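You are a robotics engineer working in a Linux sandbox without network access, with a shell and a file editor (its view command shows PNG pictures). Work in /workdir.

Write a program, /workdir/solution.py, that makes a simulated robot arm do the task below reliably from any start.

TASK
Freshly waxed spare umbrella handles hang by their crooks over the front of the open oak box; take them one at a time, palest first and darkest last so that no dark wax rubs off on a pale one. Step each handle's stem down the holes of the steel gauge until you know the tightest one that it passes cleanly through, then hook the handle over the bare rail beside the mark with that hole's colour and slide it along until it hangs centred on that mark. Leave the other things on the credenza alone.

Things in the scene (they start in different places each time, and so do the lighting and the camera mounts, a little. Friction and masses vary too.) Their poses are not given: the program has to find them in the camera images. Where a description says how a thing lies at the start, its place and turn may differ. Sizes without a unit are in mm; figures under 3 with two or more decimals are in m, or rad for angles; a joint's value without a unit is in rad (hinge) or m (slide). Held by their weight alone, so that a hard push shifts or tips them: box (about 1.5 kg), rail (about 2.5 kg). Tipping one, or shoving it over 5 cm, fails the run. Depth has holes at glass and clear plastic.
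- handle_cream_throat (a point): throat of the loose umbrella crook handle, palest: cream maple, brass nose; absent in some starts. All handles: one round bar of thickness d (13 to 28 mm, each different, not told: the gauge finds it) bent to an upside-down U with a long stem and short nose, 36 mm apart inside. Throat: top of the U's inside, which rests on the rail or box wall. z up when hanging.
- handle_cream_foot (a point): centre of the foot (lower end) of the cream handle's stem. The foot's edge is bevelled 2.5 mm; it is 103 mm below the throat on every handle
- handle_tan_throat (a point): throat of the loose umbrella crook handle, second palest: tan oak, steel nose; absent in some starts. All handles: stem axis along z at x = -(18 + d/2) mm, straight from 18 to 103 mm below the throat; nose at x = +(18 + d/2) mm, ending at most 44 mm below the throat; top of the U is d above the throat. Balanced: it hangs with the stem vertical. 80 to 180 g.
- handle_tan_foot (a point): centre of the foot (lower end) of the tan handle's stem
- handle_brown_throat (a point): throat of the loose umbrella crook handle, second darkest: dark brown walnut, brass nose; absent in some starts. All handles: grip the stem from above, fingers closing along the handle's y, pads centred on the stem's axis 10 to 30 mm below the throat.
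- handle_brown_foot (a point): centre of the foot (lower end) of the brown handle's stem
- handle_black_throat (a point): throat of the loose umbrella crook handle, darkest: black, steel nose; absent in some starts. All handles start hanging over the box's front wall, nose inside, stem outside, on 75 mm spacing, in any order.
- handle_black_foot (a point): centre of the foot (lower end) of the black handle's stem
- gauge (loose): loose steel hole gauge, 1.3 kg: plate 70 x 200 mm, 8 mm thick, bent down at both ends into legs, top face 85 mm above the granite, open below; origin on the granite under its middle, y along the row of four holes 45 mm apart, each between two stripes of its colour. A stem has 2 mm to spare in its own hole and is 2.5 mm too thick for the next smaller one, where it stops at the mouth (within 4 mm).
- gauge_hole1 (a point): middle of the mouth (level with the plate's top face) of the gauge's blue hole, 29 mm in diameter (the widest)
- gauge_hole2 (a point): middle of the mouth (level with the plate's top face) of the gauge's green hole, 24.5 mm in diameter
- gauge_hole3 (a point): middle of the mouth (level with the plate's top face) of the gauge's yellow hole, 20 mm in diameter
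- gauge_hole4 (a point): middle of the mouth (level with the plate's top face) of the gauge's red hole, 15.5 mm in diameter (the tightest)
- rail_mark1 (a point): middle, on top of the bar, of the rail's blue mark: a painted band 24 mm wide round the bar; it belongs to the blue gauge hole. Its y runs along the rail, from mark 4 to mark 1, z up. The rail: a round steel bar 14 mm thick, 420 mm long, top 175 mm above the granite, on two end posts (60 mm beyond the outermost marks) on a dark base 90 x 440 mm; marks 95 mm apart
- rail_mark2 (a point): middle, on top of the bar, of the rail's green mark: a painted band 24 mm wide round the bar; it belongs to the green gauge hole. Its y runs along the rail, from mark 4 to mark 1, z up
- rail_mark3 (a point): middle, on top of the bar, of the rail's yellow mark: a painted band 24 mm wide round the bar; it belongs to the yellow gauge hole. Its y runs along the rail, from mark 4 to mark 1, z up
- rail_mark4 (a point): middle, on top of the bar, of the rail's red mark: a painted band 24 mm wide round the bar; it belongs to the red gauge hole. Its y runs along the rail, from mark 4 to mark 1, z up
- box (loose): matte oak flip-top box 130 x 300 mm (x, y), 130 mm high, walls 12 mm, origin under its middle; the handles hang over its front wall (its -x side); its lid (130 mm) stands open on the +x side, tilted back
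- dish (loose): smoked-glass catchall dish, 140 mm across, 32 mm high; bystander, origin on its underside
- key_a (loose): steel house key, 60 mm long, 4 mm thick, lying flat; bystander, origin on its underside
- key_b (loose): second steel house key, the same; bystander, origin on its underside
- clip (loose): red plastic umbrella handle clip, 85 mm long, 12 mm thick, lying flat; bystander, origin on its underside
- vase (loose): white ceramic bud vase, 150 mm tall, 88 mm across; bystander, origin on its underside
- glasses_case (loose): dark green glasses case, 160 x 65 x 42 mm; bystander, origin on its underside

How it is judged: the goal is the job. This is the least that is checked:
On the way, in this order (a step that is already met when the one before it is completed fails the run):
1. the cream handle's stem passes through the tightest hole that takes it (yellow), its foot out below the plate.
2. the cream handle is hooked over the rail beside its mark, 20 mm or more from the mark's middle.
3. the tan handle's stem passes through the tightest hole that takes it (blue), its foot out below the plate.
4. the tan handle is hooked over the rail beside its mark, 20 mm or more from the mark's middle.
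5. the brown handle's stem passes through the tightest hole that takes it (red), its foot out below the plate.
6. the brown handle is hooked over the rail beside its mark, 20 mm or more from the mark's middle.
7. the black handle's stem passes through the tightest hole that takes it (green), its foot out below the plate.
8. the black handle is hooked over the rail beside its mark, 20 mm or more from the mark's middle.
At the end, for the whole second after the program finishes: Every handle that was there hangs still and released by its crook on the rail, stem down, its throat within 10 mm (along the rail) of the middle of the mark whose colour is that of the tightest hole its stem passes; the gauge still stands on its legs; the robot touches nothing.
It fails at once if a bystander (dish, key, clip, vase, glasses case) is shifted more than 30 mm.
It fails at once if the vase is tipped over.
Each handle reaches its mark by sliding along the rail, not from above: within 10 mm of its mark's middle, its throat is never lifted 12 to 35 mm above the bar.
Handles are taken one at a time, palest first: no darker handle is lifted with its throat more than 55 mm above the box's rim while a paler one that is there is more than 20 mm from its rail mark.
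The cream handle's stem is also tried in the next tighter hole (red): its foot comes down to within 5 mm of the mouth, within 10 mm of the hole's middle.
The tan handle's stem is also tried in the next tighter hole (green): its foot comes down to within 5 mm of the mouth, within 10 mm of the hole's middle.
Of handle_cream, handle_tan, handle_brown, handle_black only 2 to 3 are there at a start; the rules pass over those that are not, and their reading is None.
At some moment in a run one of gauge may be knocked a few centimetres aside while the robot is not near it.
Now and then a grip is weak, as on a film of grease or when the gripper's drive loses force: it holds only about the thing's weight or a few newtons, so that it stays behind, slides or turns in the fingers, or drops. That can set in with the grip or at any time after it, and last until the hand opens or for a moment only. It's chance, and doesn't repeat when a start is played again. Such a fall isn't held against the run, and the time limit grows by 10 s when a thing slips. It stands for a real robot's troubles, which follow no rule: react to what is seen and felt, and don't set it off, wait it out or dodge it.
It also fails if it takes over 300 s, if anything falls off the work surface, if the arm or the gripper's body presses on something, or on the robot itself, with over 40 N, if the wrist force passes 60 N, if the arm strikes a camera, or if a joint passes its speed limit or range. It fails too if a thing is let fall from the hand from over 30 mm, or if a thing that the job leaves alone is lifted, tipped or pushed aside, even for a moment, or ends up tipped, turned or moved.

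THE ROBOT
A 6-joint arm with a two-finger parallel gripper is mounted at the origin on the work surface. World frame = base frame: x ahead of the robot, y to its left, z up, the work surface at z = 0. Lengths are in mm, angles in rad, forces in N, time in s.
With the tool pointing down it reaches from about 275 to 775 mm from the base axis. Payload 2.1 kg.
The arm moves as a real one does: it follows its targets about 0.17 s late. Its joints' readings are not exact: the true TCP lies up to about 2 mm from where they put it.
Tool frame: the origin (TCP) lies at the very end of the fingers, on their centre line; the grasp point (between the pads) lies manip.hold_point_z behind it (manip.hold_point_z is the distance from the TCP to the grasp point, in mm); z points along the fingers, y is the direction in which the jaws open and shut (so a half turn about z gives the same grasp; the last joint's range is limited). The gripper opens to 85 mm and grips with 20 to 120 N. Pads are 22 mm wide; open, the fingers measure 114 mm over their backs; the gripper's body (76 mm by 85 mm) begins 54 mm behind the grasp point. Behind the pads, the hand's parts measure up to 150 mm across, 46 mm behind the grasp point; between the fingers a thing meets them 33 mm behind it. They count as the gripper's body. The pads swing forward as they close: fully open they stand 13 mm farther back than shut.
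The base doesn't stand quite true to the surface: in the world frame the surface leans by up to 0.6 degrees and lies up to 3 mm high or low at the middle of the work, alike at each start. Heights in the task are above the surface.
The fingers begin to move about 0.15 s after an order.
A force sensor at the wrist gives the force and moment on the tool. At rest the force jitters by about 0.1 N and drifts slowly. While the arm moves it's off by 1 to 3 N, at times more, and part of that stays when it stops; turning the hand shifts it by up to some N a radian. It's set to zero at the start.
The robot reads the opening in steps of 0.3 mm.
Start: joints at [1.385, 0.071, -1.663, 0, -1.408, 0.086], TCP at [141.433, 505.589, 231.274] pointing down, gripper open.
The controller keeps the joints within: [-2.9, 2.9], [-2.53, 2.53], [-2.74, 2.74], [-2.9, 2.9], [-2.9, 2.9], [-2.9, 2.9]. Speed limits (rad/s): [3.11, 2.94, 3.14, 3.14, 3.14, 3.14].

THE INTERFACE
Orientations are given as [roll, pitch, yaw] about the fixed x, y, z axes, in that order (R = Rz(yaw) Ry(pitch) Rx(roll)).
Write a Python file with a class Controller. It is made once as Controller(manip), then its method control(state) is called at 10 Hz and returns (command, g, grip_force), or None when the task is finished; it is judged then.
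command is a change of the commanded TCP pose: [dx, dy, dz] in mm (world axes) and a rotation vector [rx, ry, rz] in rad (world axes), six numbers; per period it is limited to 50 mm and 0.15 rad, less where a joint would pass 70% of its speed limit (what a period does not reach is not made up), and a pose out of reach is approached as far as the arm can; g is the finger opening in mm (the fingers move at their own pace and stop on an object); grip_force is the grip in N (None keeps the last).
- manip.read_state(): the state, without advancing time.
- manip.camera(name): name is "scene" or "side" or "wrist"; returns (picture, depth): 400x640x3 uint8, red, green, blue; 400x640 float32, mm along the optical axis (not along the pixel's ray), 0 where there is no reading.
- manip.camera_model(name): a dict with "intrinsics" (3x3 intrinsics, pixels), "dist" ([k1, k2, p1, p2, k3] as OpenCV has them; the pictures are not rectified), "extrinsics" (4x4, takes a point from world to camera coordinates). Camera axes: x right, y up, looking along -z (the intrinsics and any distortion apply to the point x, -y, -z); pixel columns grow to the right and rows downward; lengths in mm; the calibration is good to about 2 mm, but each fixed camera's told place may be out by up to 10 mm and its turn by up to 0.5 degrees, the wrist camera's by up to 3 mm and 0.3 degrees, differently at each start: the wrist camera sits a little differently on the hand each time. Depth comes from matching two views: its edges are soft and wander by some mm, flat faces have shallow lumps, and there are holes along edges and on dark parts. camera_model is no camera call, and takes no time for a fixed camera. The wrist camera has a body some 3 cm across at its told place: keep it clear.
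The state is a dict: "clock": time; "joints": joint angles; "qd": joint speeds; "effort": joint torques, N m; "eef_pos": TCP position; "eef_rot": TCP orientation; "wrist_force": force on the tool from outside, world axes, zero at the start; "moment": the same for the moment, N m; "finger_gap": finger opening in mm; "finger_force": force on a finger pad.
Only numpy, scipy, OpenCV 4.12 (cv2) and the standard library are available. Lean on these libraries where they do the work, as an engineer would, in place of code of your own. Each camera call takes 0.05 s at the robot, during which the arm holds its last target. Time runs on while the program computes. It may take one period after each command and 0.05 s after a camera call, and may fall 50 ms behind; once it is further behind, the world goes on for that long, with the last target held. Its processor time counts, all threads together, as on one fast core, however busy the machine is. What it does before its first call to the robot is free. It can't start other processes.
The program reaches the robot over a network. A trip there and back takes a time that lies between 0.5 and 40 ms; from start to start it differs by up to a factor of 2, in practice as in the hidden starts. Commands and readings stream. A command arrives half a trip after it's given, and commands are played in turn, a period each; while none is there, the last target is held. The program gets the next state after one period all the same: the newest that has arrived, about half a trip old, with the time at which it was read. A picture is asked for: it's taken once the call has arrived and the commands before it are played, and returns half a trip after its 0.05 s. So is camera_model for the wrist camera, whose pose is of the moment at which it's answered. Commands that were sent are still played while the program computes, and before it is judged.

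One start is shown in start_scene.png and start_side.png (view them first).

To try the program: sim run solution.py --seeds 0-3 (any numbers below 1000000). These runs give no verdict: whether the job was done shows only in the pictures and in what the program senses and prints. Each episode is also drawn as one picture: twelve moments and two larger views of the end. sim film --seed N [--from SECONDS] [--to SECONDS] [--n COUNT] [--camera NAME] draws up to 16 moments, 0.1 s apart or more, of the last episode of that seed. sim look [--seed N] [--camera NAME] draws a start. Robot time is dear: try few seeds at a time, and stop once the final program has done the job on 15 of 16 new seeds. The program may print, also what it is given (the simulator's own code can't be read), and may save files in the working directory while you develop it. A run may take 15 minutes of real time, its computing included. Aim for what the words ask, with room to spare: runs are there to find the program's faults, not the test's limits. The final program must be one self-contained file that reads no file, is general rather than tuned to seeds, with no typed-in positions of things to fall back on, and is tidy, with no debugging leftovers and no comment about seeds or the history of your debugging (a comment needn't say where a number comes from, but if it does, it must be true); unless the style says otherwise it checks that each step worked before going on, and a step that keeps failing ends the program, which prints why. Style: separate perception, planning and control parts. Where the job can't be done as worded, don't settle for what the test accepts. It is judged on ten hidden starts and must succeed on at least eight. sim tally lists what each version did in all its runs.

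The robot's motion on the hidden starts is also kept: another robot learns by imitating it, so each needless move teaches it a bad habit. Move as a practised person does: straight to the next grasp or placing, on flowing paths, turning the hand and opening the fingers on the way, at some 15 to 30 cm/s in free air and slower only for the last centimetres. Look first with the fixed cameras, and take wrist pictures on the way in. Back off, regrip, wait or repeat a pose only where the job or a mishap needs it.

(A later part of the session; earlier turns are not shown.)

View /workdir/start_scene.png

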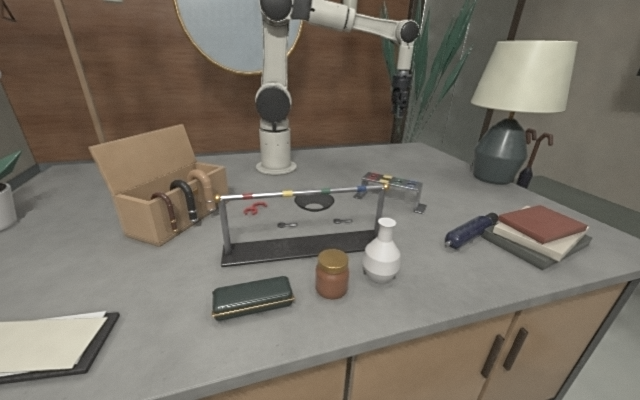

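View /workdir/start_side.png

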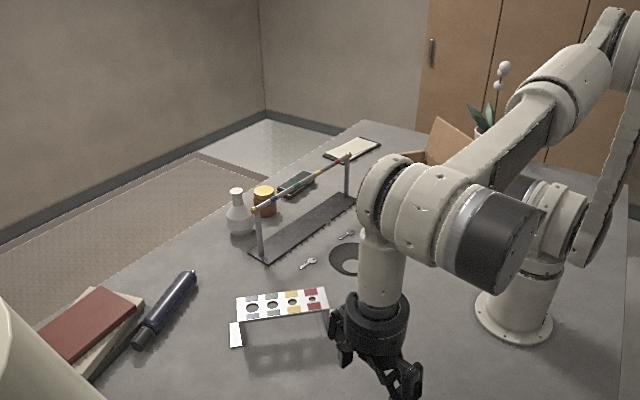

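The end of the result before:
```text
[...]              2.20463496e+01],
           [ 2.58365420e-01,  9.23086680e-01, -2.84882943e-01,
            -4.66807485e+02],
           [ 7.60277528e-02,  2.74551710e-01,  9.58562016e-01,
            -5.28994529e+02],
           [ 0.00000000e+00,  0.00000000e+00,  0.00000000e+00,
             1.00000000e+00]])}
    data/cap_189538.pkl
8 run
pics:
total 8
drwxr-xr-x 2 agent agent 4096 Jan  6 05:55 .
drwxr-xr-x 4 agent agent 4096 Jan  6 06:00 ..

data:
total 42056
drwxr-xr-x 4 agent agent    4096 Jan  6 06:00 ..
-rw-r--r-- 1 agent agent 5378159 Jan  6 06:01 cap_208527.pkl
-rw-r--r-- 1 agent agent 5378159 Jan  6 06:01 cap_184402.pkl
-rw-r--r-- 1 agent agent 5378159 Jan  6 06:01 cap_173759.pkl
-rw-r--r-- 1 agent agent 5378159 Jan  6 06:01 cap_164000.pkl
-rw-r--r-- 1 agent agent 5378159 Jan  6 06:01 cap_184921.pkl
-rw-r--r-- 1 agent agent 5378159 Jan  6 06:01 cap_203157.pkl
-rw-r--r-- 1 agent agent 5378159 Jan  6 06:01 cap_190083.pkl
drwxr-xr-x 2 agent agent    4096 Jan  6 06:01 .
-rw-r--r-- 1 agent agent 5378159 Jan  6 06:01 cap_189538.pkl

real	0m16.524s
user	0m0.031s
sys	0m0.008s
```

```bash
cd /workdir; i=0; for k in 184402 208527 164000 173759 190083 184921 203157 189538; do mv data/cap_$k.pkl data/s$i.pkl; i=$((i+1)); done
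cat > u.py <<'E'
import numpy as np, cv2, pickle
def cloud(depth, m):
    K=m['intrinsics'];E=m['extrinsics']
    u,v=np.meshgrid(np.arange(640.),np.arange(400.))
    n=cv2.undistortPoints(np.stack([u,v],-1).reshape(-1,1,2),K,m['dist']).reshape(400,640,2)
    c=np.stack([n[...,0]*depth,-n[...,1]*depth,-depth],-1)
    return (c-E[:3,3])@E[:3,:3]
def top(P,rgb,ok,res=2.):
    im=np.zeros((int(1100/res),int(1400/res),3),np.uint8)
    p=P[ok];c=rgb[ok];o=np.argsort(p[:,2]);p=p[o];c=c[o]
    r=((1000-p[:,0])/res).astype(int);q=((700-p[:,1])/res).astype(int)
    k=(r>=0)&(r<im.shape[0]-1)&(q>=0)&(q<im.shape[1]-1)
    for a in (0,1):
        for b in (0,1): im[r[k]+a,q[k]+b]=c[k]
    return im
E
cat > v1.py <<'E'
from u import *
T=[];S=[];D=[]
for i in range(8):
    d=pickle.load(open(f'data/s{i}.pkl','rb'))
    Ps=[];Cs=[];Os=[]
    for n in ('scene','side'):
        (rgb,dep),m=d[n];P=cloud(dep,m);Ps.append(P);Cs.append(rgb);Os.append((dep>0)&(P[...,2]>15)&(P[...,2]<225))
        if i==0: print(n,np.linalg.inv(m['extrinsics'])[:3,3])
    T.append(top(np.vstack(Ps),np.vstack(Cs),np.vstack(Os),2.8));S.append(d['scene'][0][0]);D.append(d['side'][0][0])
g=lambda L,n:np.vstack([np.hstack(L[i:i+n]) for i in range(0,len(L),n)])[...,::-1]
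cv2.imwrite('a.png',g(T,4));cv2.imwrite('b.png',g([cv2.resize(s[90:310,40:480],None,fx=2,fy=2,interpolation=cv2.INTER_CUBIC) for s in S],2));cv2.imwrite('c.png',g(D+[d['wrist'][0][0]],3))
L=[]
for n in ('scene','side','wrist'):
    (rgb,dep),m=d[n];P=cloud(dep,m)
    h=cv2.applyColorMap(np.clip(P[...,2]+20,0,255).astype(np.uint8),cv2.COLORMAP_JET);h[dep==0]=0
    L+=[rgb,h[...,::-1]]
cv2.imwrite('d.png',cv2.resize(g(L,2),None,fx=1.5,fy=1.5))
from scipy.spatial.transform import Rotation as R
st=d['state'];T=np.eye(4);T[:3,:3]=R.from_euler('xyz',st['eef_rot']).as_matrix();T[:3,3]=st['eef_pos']
print(np.linalg.inv(T)@np.linalg.inv(d['wrist'][1]['extrinsics']))
E
python3 v1.py
```

View /workdir/a.png

View /workdir/b.png

View /workdir/c.png

View /workdir/d.png

```text
scene [1250.86216769 -213.14568289  508.35823009]
side [ 33.40428822 786.90637139 759.93076903]
[[ 1.13542188e-04  9.58703353e-01  2.84407927e-01  7.32793977e+01]
 [ 9.99999697e-01  1.10175547e-04 -7.70610799e-04 -2.23790296e+01]
 [-7.70121955e-04  2.84407928e-01 -9.58703050e-01 -1.43077538e+02]
 [ 0.00000000e+00  0.00000000e+00  0.00000000e+00  1.00000000e+00]]
```

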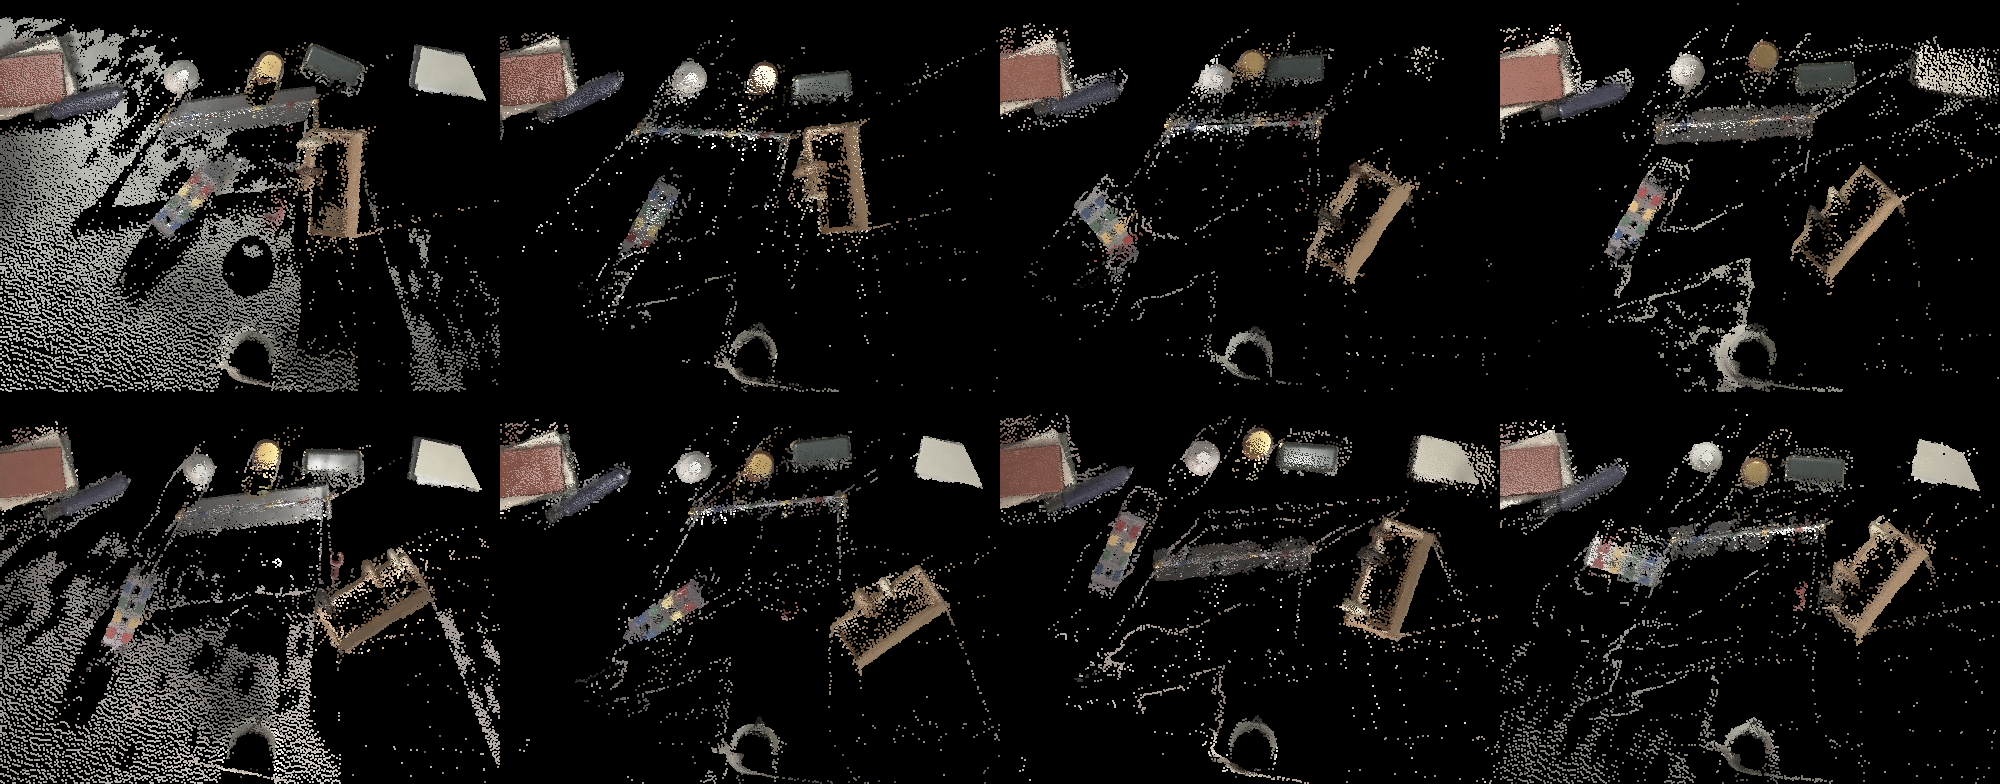

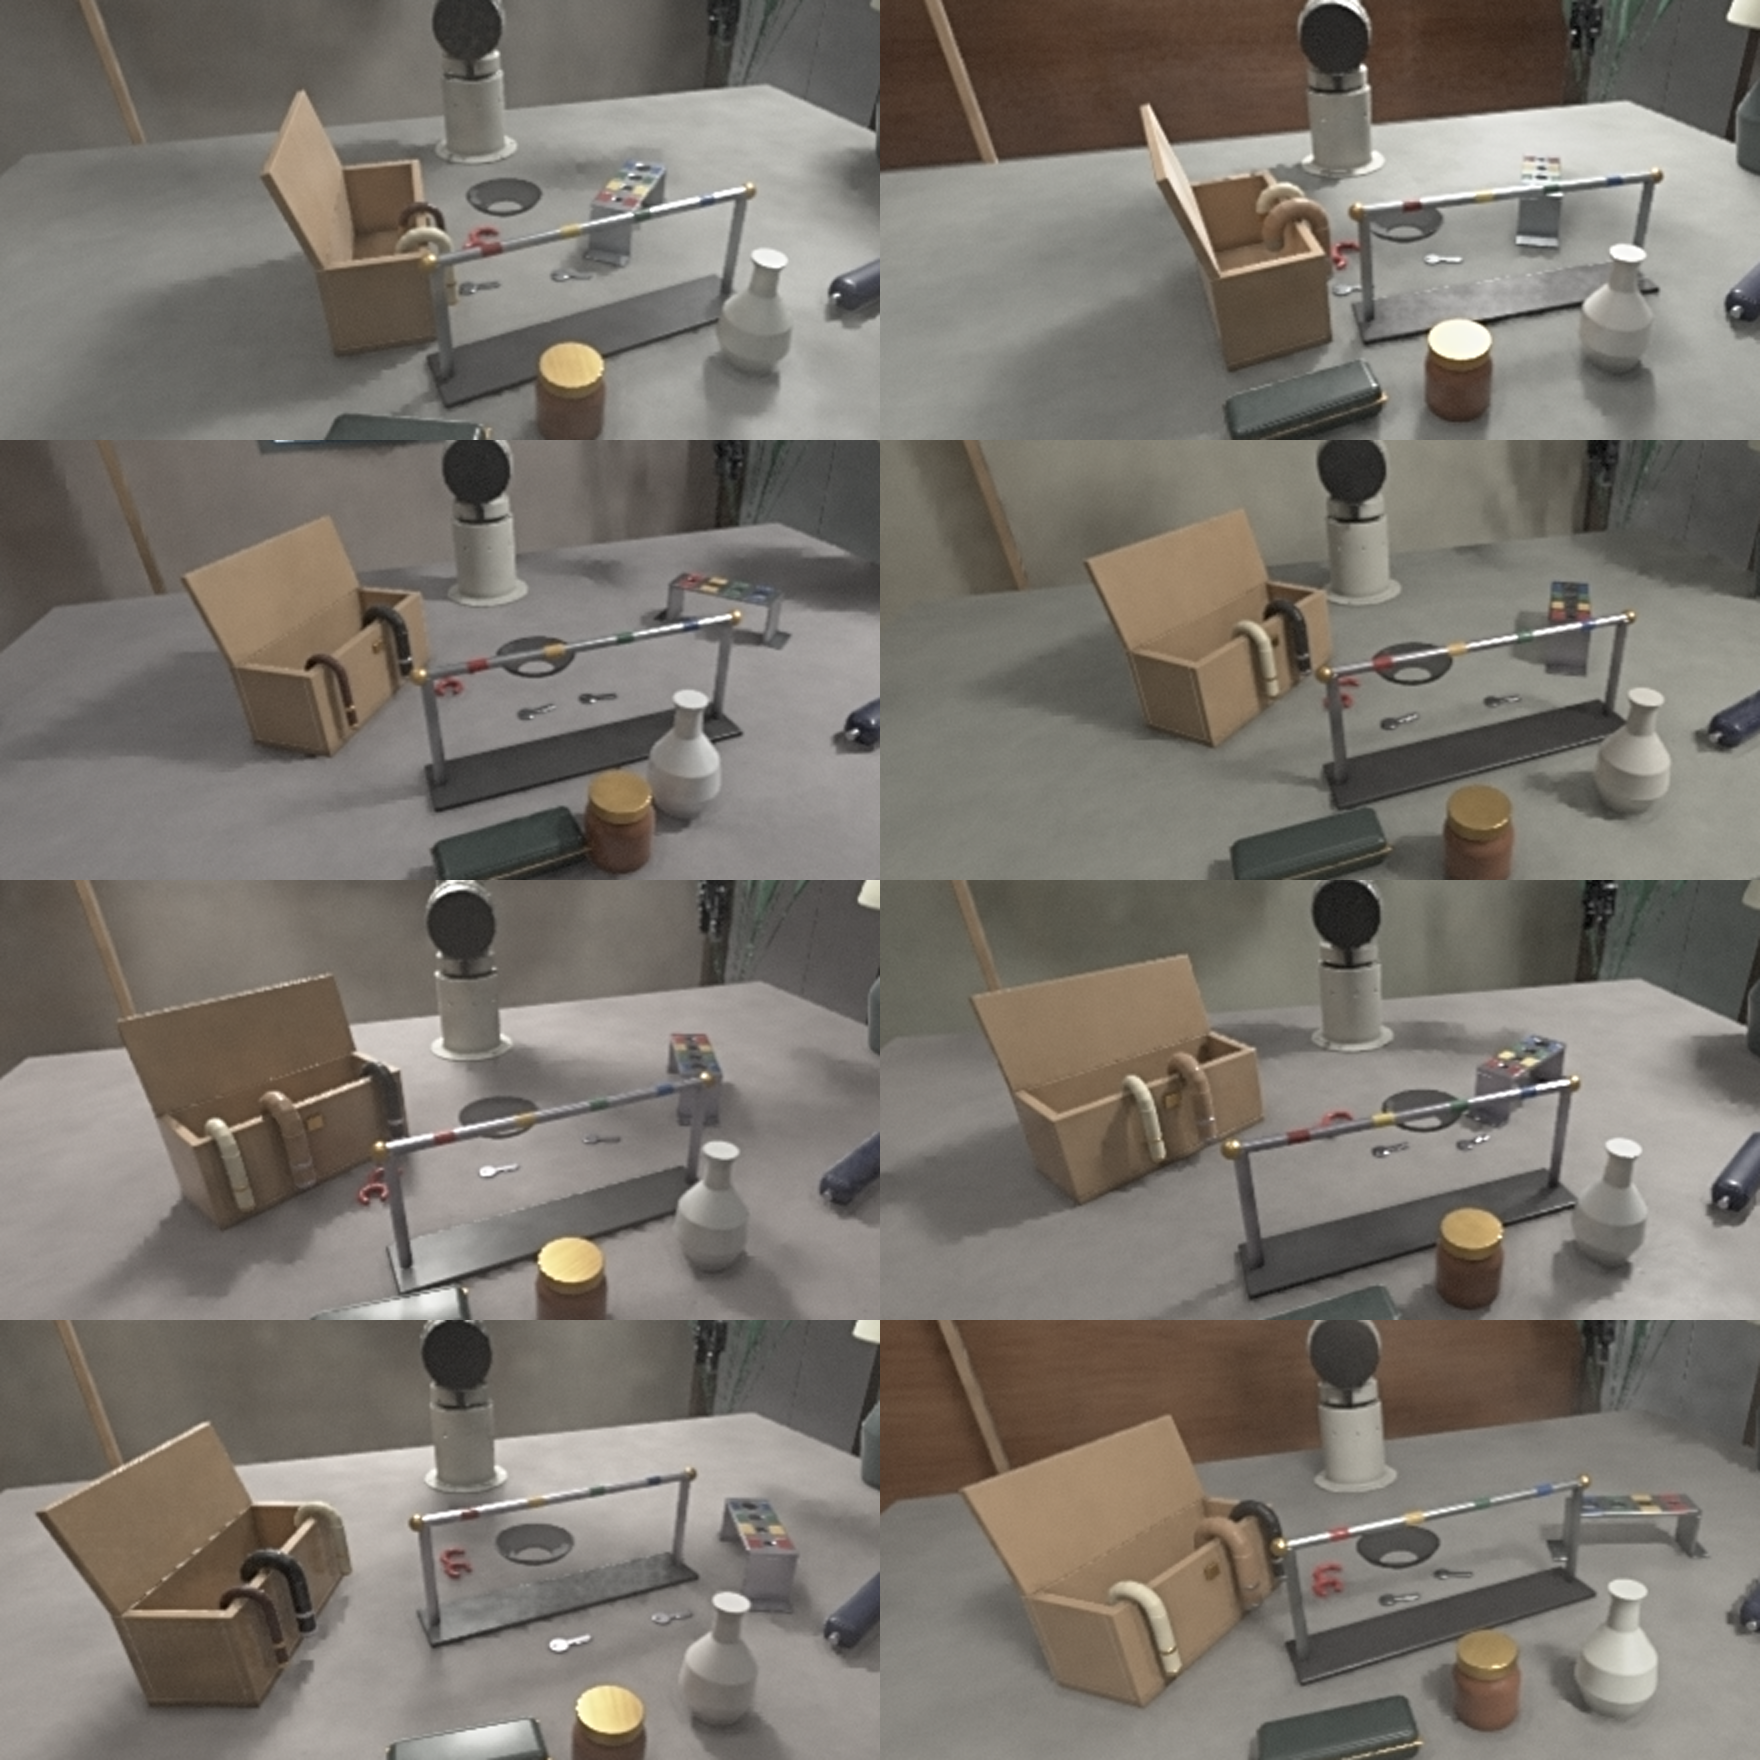

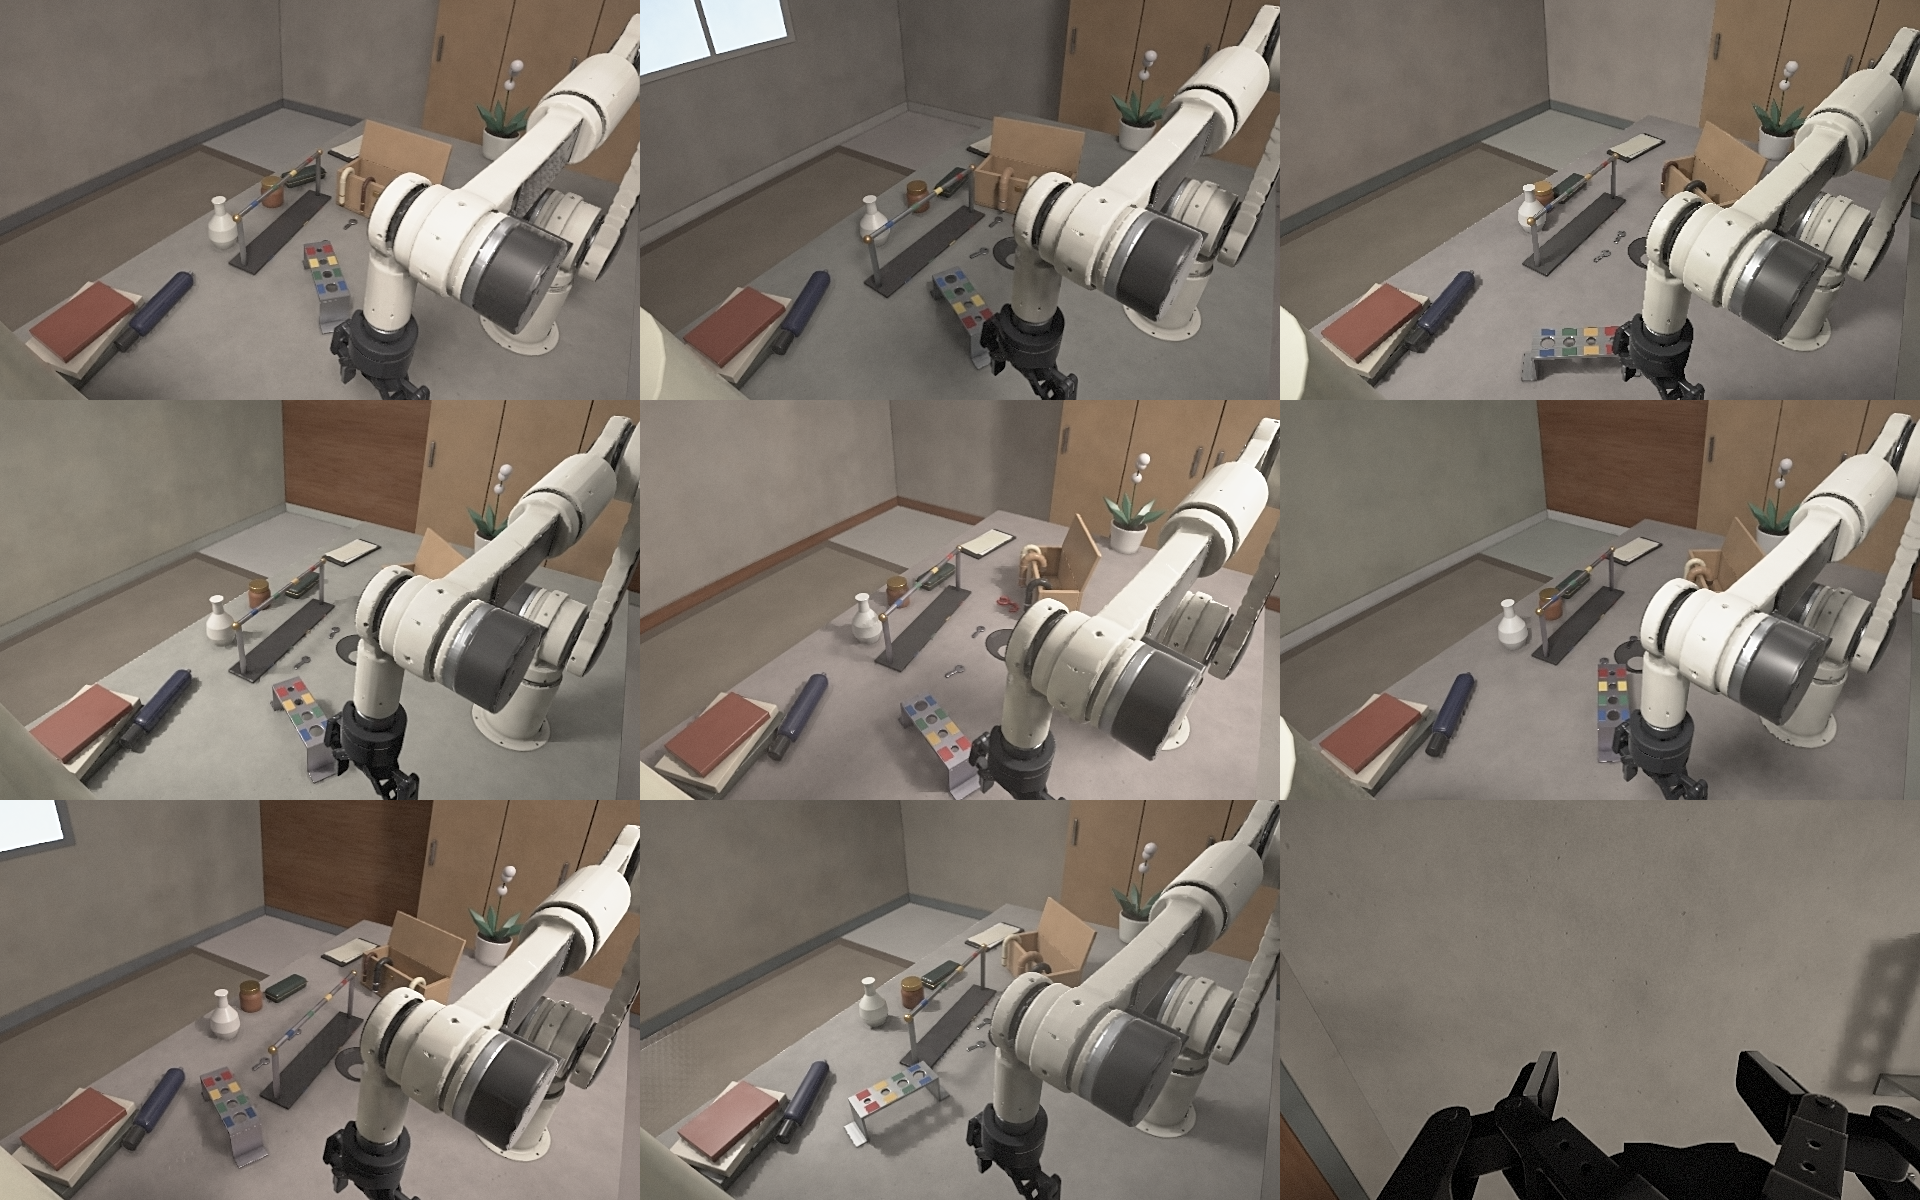

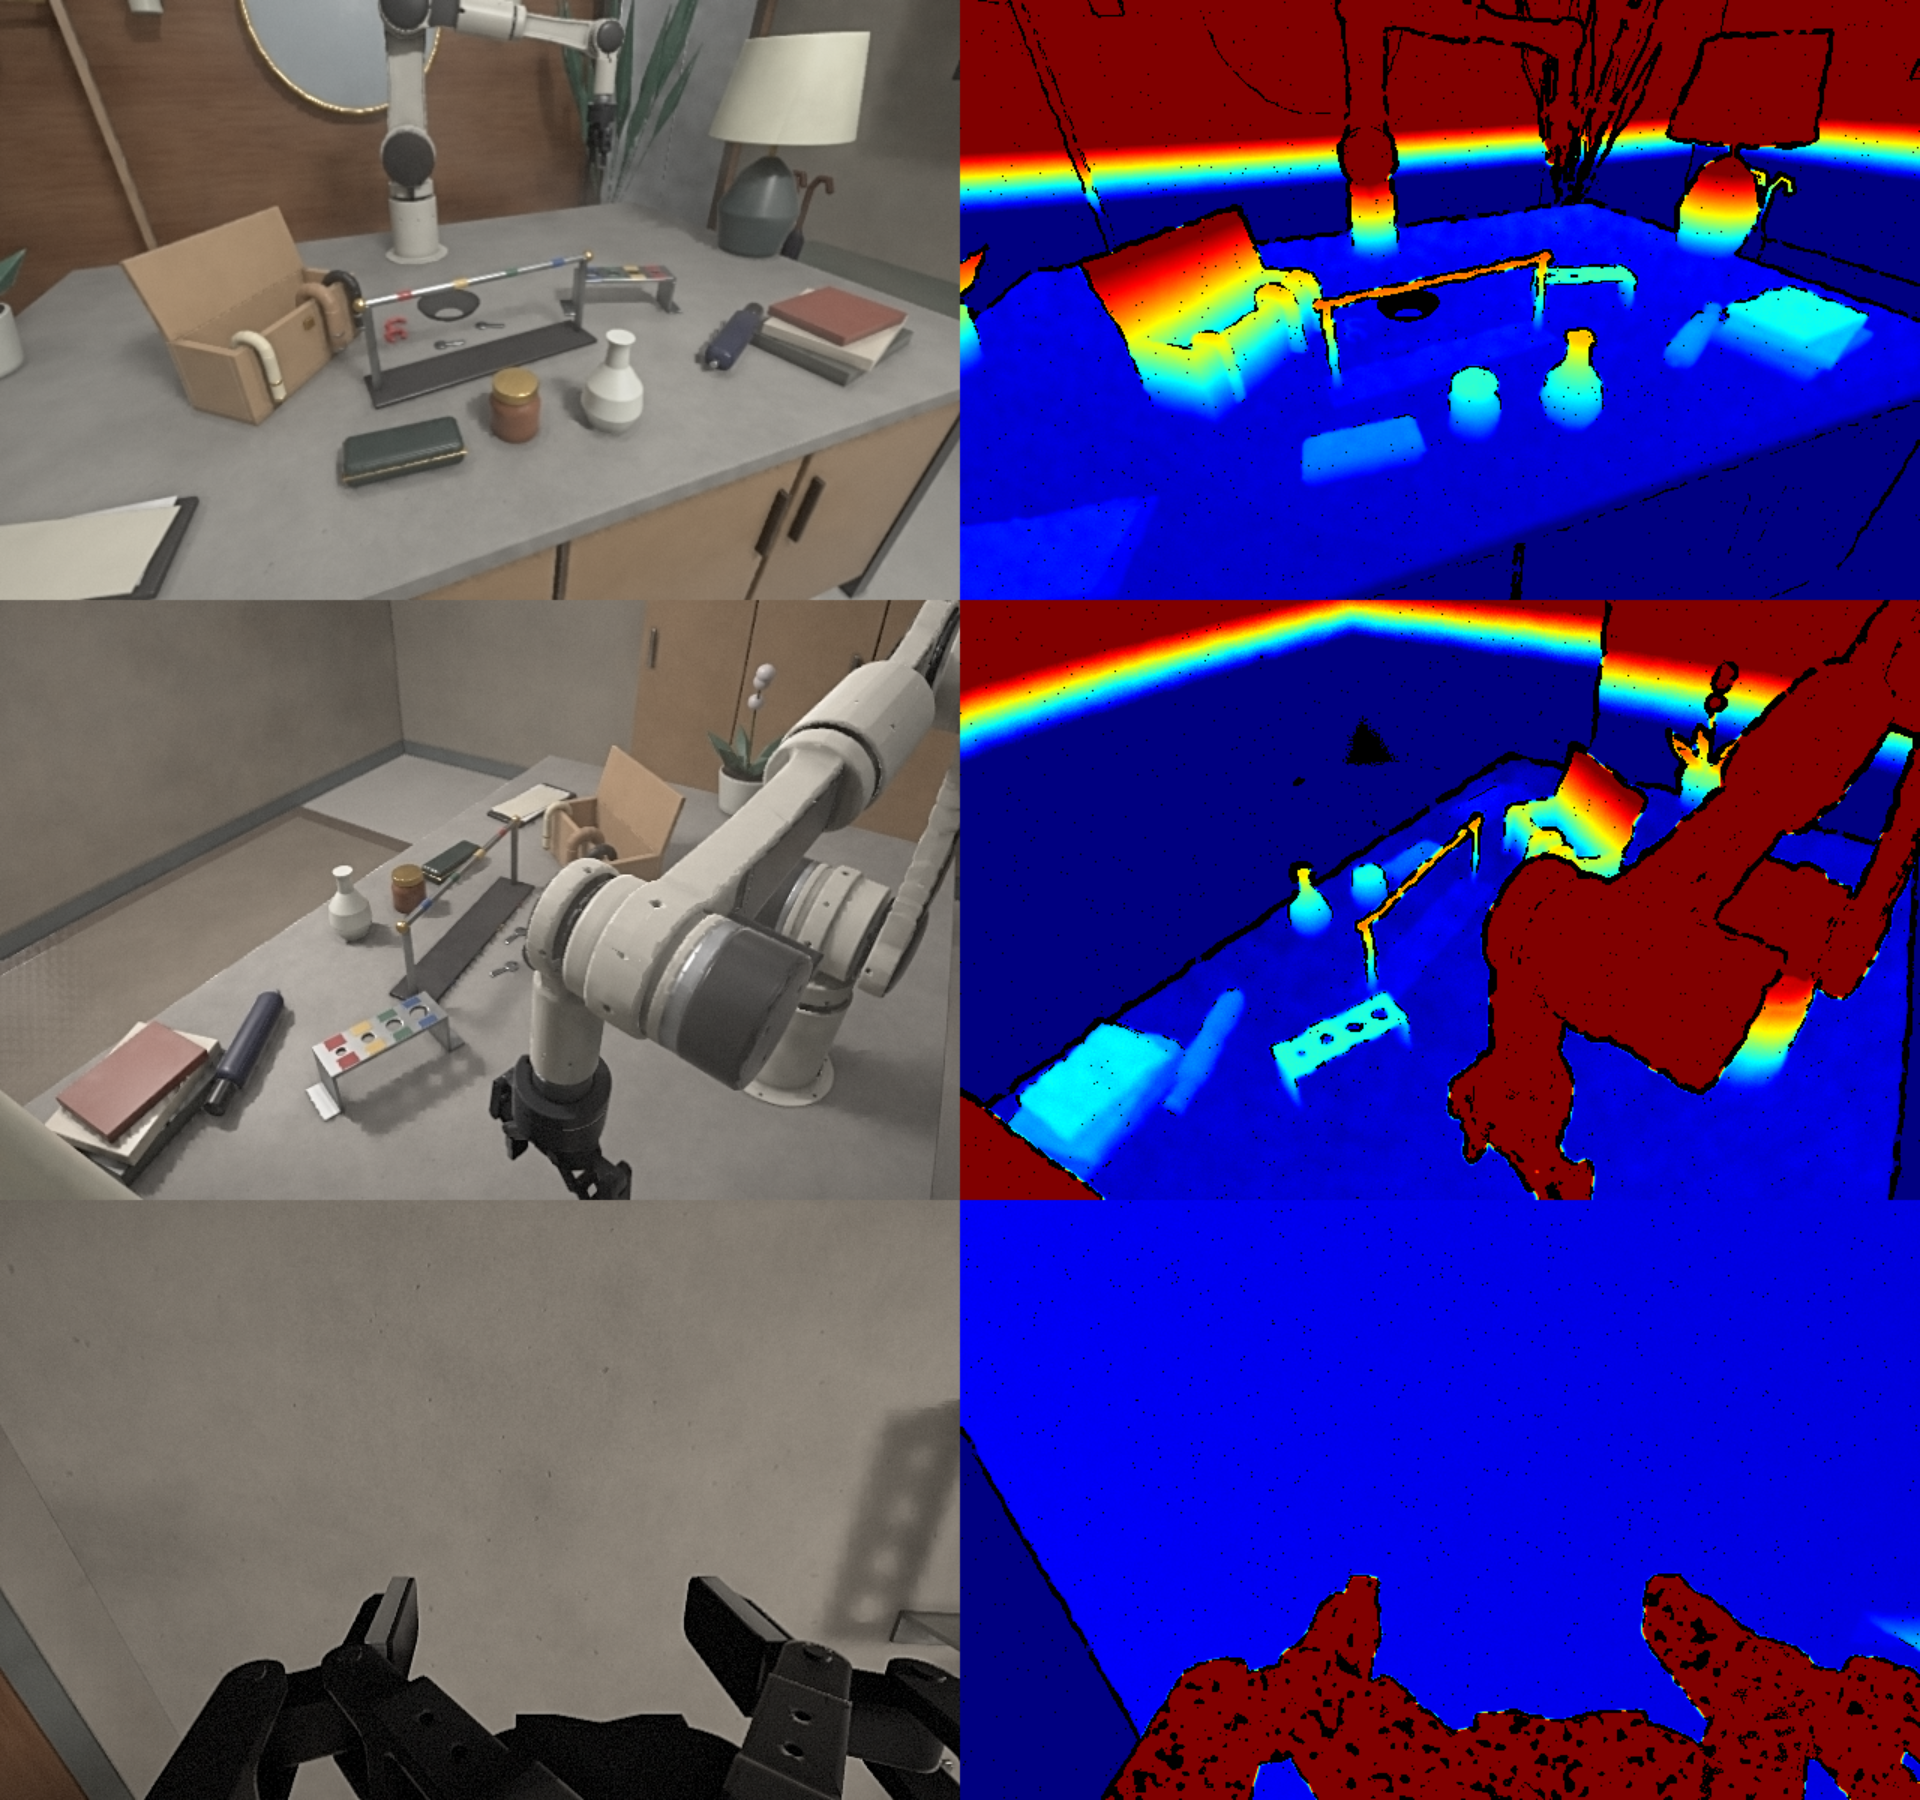

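```bash
cd /workdir; cat > v2.py <<'E'
from u import *
np.set_printoptions(precision=3,suppress=True,linewidth=200)
L=[]
for i in range(8):
    d=pickle.load(open(f'data/s{i}.pkl','rb'))
    for n in ('scene','side'):
        (rgb,dep),m=d[n];P=cloud(dep,m)
        r=np.hypot(P[...,0],P[...,1])
        ok=(dep>0)&(r>200)&(r<850)&(P[...,0]>0)
        p=P[ok&(abs(P[...,2])<30)][::10];c=np.array([0,0,np.median(p[:,2])])
        for t in (15,8,4,4):
            A=np.c_[p[:,:2],np.ones(len(p))];k=abs(A@c-p[:,2])<t;c=np.linalg.lstsq(A[k],p[k,2],rcond=None)[0]
        h=P[...,2]-P[...,:2]@c[:2]-c[2]
        hsv=cv2.cvtColor(rgb,cv2.COLOR_RGB2HSV)
        print(i,n,c,np.std((A@c-p[:,2])[k]),np.median(rgb[ok&(abs(h)<4)],0))
        g=ok&(abs(h-85)<10)&(P[...,1]>50)&(r<760)&(hsv[...,1]>50)
        print('  gauge hue',np.histogram(hsv[g][:,0],18,(0,180))[0])
        g=ok&(abs(h-170)<15)&(P[...,1]>-150)&(P[...,0]>450)&(hsv[...,1]>50)
        print('  rail hue',np.histogram(hsv[g][:,0],18,(0,180))[0])
        g=ok&(abs(h-215)<25)&(P[...,1]<-150)
        print('  lid',np.percentile(hsv[g],[5,50,95],axis=0).T.tolist())
E
python3 v2.py
```

```text
0 scene [-0.014  0.01  21.261] 1.5638049650165593 [134. 134. 129.]
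  gauge hue [31  4 23  0  0  0  0  0  0  0  0  0  0  0  0  0  0  0]
  rail hue [45  5 48  0  0  0  0  0  0  0  1  5  0  0  0  0  0  0]
  lid [[15.0, 16.0, 16.0], [58.400000000000006, 65.0, 81.59999999999991], [89.0, 177.0, 183.0]]
0 side [-0.015  0.007  0.851] 1.7904048928183145 [147. 139. 131.]
  gauge hue [187  70 126   0   0   0   3   0   0   0   0  91   0   0   0   0   0   0]
  rail hue [16 83 13  0  0  0  0  0  0  0  0 14  0  0  0  0  0  0]
  lid [[14.0, 14.0, 14.0], [86.0, 91.0, 93.0], [160.0, 164.0, 168.0]]
1 scene [-0.006  0.007  1.318] 1.522556481615703 [145. 146. 140.]
  gauge hue [0 0 0 0 0 0 0 0 0 0 0 0 0 0 0 0 0 0]
  rail hue [40 54 23  0  0  0  0  1  0  0  6 12  0  0  0  0  0  0]
  lid [[15.0, 17.0, 19.0], [24.0, 38.0, 92.0], [82.65, 217.5, 243.0]]
1 side [-0.01   0.002  2.838] 1.8345632419649465 [111. 108. 102.]
  gauge hue [198   2 254   0   0   0   3   0   0   0   0  92   0   0   0   0   0   0]
  rail hue [16 74 23  0  0  0  0  0  0  0  0 19  0  0  0  0  0  0]
  lid [[14.0, 14.0, 15.0], [83.0, 89.0, 93.0], [132.0, 138.0, 142.0]]
2 scene [-0.008  0.011  1.832] 1.6098197117776156 [135. 131. 130.]
  gauge hue [51 51  4  0  0  0  0  0  0  0  0  0  0  0  0  0  0  0]
  rail hue [38 74  0  0  0  0  0  0  0  0  0 13  0  0  0  0  0  0]
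  lid [[15.0, 16.0, 16.0], [74.60000000000001, 79.0, 82.0], [150.0, 156.0, 159.0]]
2 side [-0.002  0.008  0.267] 1.9066504605310965 [148. 141. 135.]
  gauge hue [118 292   0   0   0   0   8   0   0   0   0 131   0   0   0   0   0   0]
  rail hue [ 6 55  1  0  1  0  0  0  0  0  0  9  0  0  0  0  0  0]
  lid [[15.0, 15.0, 16.0], [83.0, 89.0, 92.0], [153.0, 158.0, 162.0]]
3 scene [-0.005  0.001 -0.357] 1.5809267426413154 [128. 127. 119.]
  gauge hue [57 48 23  6  0  0  0  0  0  0  6  0  0  0  0  0  0  7]
  rail hue [61 44  7  0  0  0  0  0  0  0  0  8  0  0  0  0  0  0]
  lid [[16.0, 16.0, 16.0], [77.0, 84.0, 86.0], [156.0, 159.0, 163.0]]
3 side [-0.006 -0.004 12.592] 1.8033338981406684 [166. 161. 151.]
  gauge hue [228 232   0   0   0   0   9   2   0   0   0  74   0   0   0   0   0   0]
  rail hue [ 9 59  0  0  0  0  0  0  0  0  0  9  0  0  0  0  0  0]
  lid [[15.0, 15.0, 15.0], [80.0, 87.0, 89.0], [183.0, 187.0, 191.0]]
4 scene [-0.013  0.003 18.918] 1.5640886619781043 [151. 144. 141.]
  gauge hue [37 21  2  0  0  0  0  0  0  0  0  0  0  0  0  0  0  0]
  rail hue [22 63  1  0  0  0  0  0  0  0  0 17  0  0  0  0  0  0]
  lid [[15.0, 15.0, 16.0], [76.0, 82.0, 86.0], [101.0, 104.0, 108.0]]
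4 side [-0.012  0.007 -4.671] 1.836706167736662 [143. 132. 126.]
  gauge hue [302 251   0   0   0   0   0   0   0   0   0  74   0   0   0   0   0   0]
  rail hue [ 0 50  5  0  0  0  0  0  0  0  0  3  0  0  0  0  0  0]
  lid [[14.0, 14.0, 15.0], [75.0, 81.0, 89.0], [114.0, 121.0, 158.0]]
5 scene [-0.011 -0.001  9.702] 1.5445842819857698 [138. 134. 129.]
  gauge hue [36 13 38  0  0  0  0  0  0  0  0  0  0  0  0  0  0  1]
  rail hue [ 0 14 49  0  0  0  3  0  0  0  0 17  0  0  0  0  0  0]
  lid [[16.0, 16.0, 16.0], [76.0, 80.0, 83.0], [139.0, 145.0, 151.0]]
5 side [-0.006  0.009 -0.159] 1.8335319504641654 [143. 135. 129.]
  gauge hue [177  54 183   0   0   0   1  37   0   0   0 126   0   0   0   0   0  30]
  rail hue [ 6 28  3  0  0  0  0  0  0  0  0  8  1  0  0  0  0  0]
  lid [[15.0, 15.0, 15.0], [83.0, 86.0, 90.0], [126.0, 132.0, 137.0]]
6 scene [-0.004  0.006  5.928] 1.5687542255464049 [154. 148. 143.]
  gauge hue [64 49 15  0  0  0  0  0  0  0  0  0  0  0  0  0  0  0]
  rail hue [21 26  0  0  0  0  0  0  0  0  0  0  0  0  0  0  0  0]
  lid [[15.0, 16.0, 16.0], [78.0, 82.0, 86.0], [102.55000000000001, 129.0, 138.0]]
6 side [-0.001  0.004  6.954] 1.8476855007886945 [141. 130. 124.]
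  gauge hue [234 251   0   0   0   0   4   0   0   0   0  96   0   0   0   0   0   0]
  rail hue [15 70  0  0  0  0  0  0  0  0  0 15  0  0  0  0  0  0]
  lid [[14.0, 14.0, 15.0], [90.0, 93.0, 97.0], [117.0, 124.0, 131.0]]
7 scene [-0.011  0.006 11.847] 1.5463990295187864 [137. 134. 128.]
  gauge hue [46  0 55  0  0  0  0  0  0  0  0  0  0  0  0  0  0  0]
  rail hue [23  2 47  0  0  0  0  0  0  0  0 17  0  0  0  0  0  0]
  lid [[15.0, 16.0, 16.0], [80.0, 84.0, 86.0], [158.0, 165.0, 168.0]]
7 side [-0.007  0.004  2.173] 1.8691372798081745 [146. 141. 134.]
  gauge hue [179 167  32   0   0   0   0   0   0   0   0  69   0   0   0   0   0   0]
  rail hue [ 6 54  0  0  0  0  0  0  0  0  0 11  0  0  0  0  0  0]
  lid [[14.0, 15.0, 15.0], [74.0, 82.0, 84.0], [166.85, 174.0, 178.0]]
```

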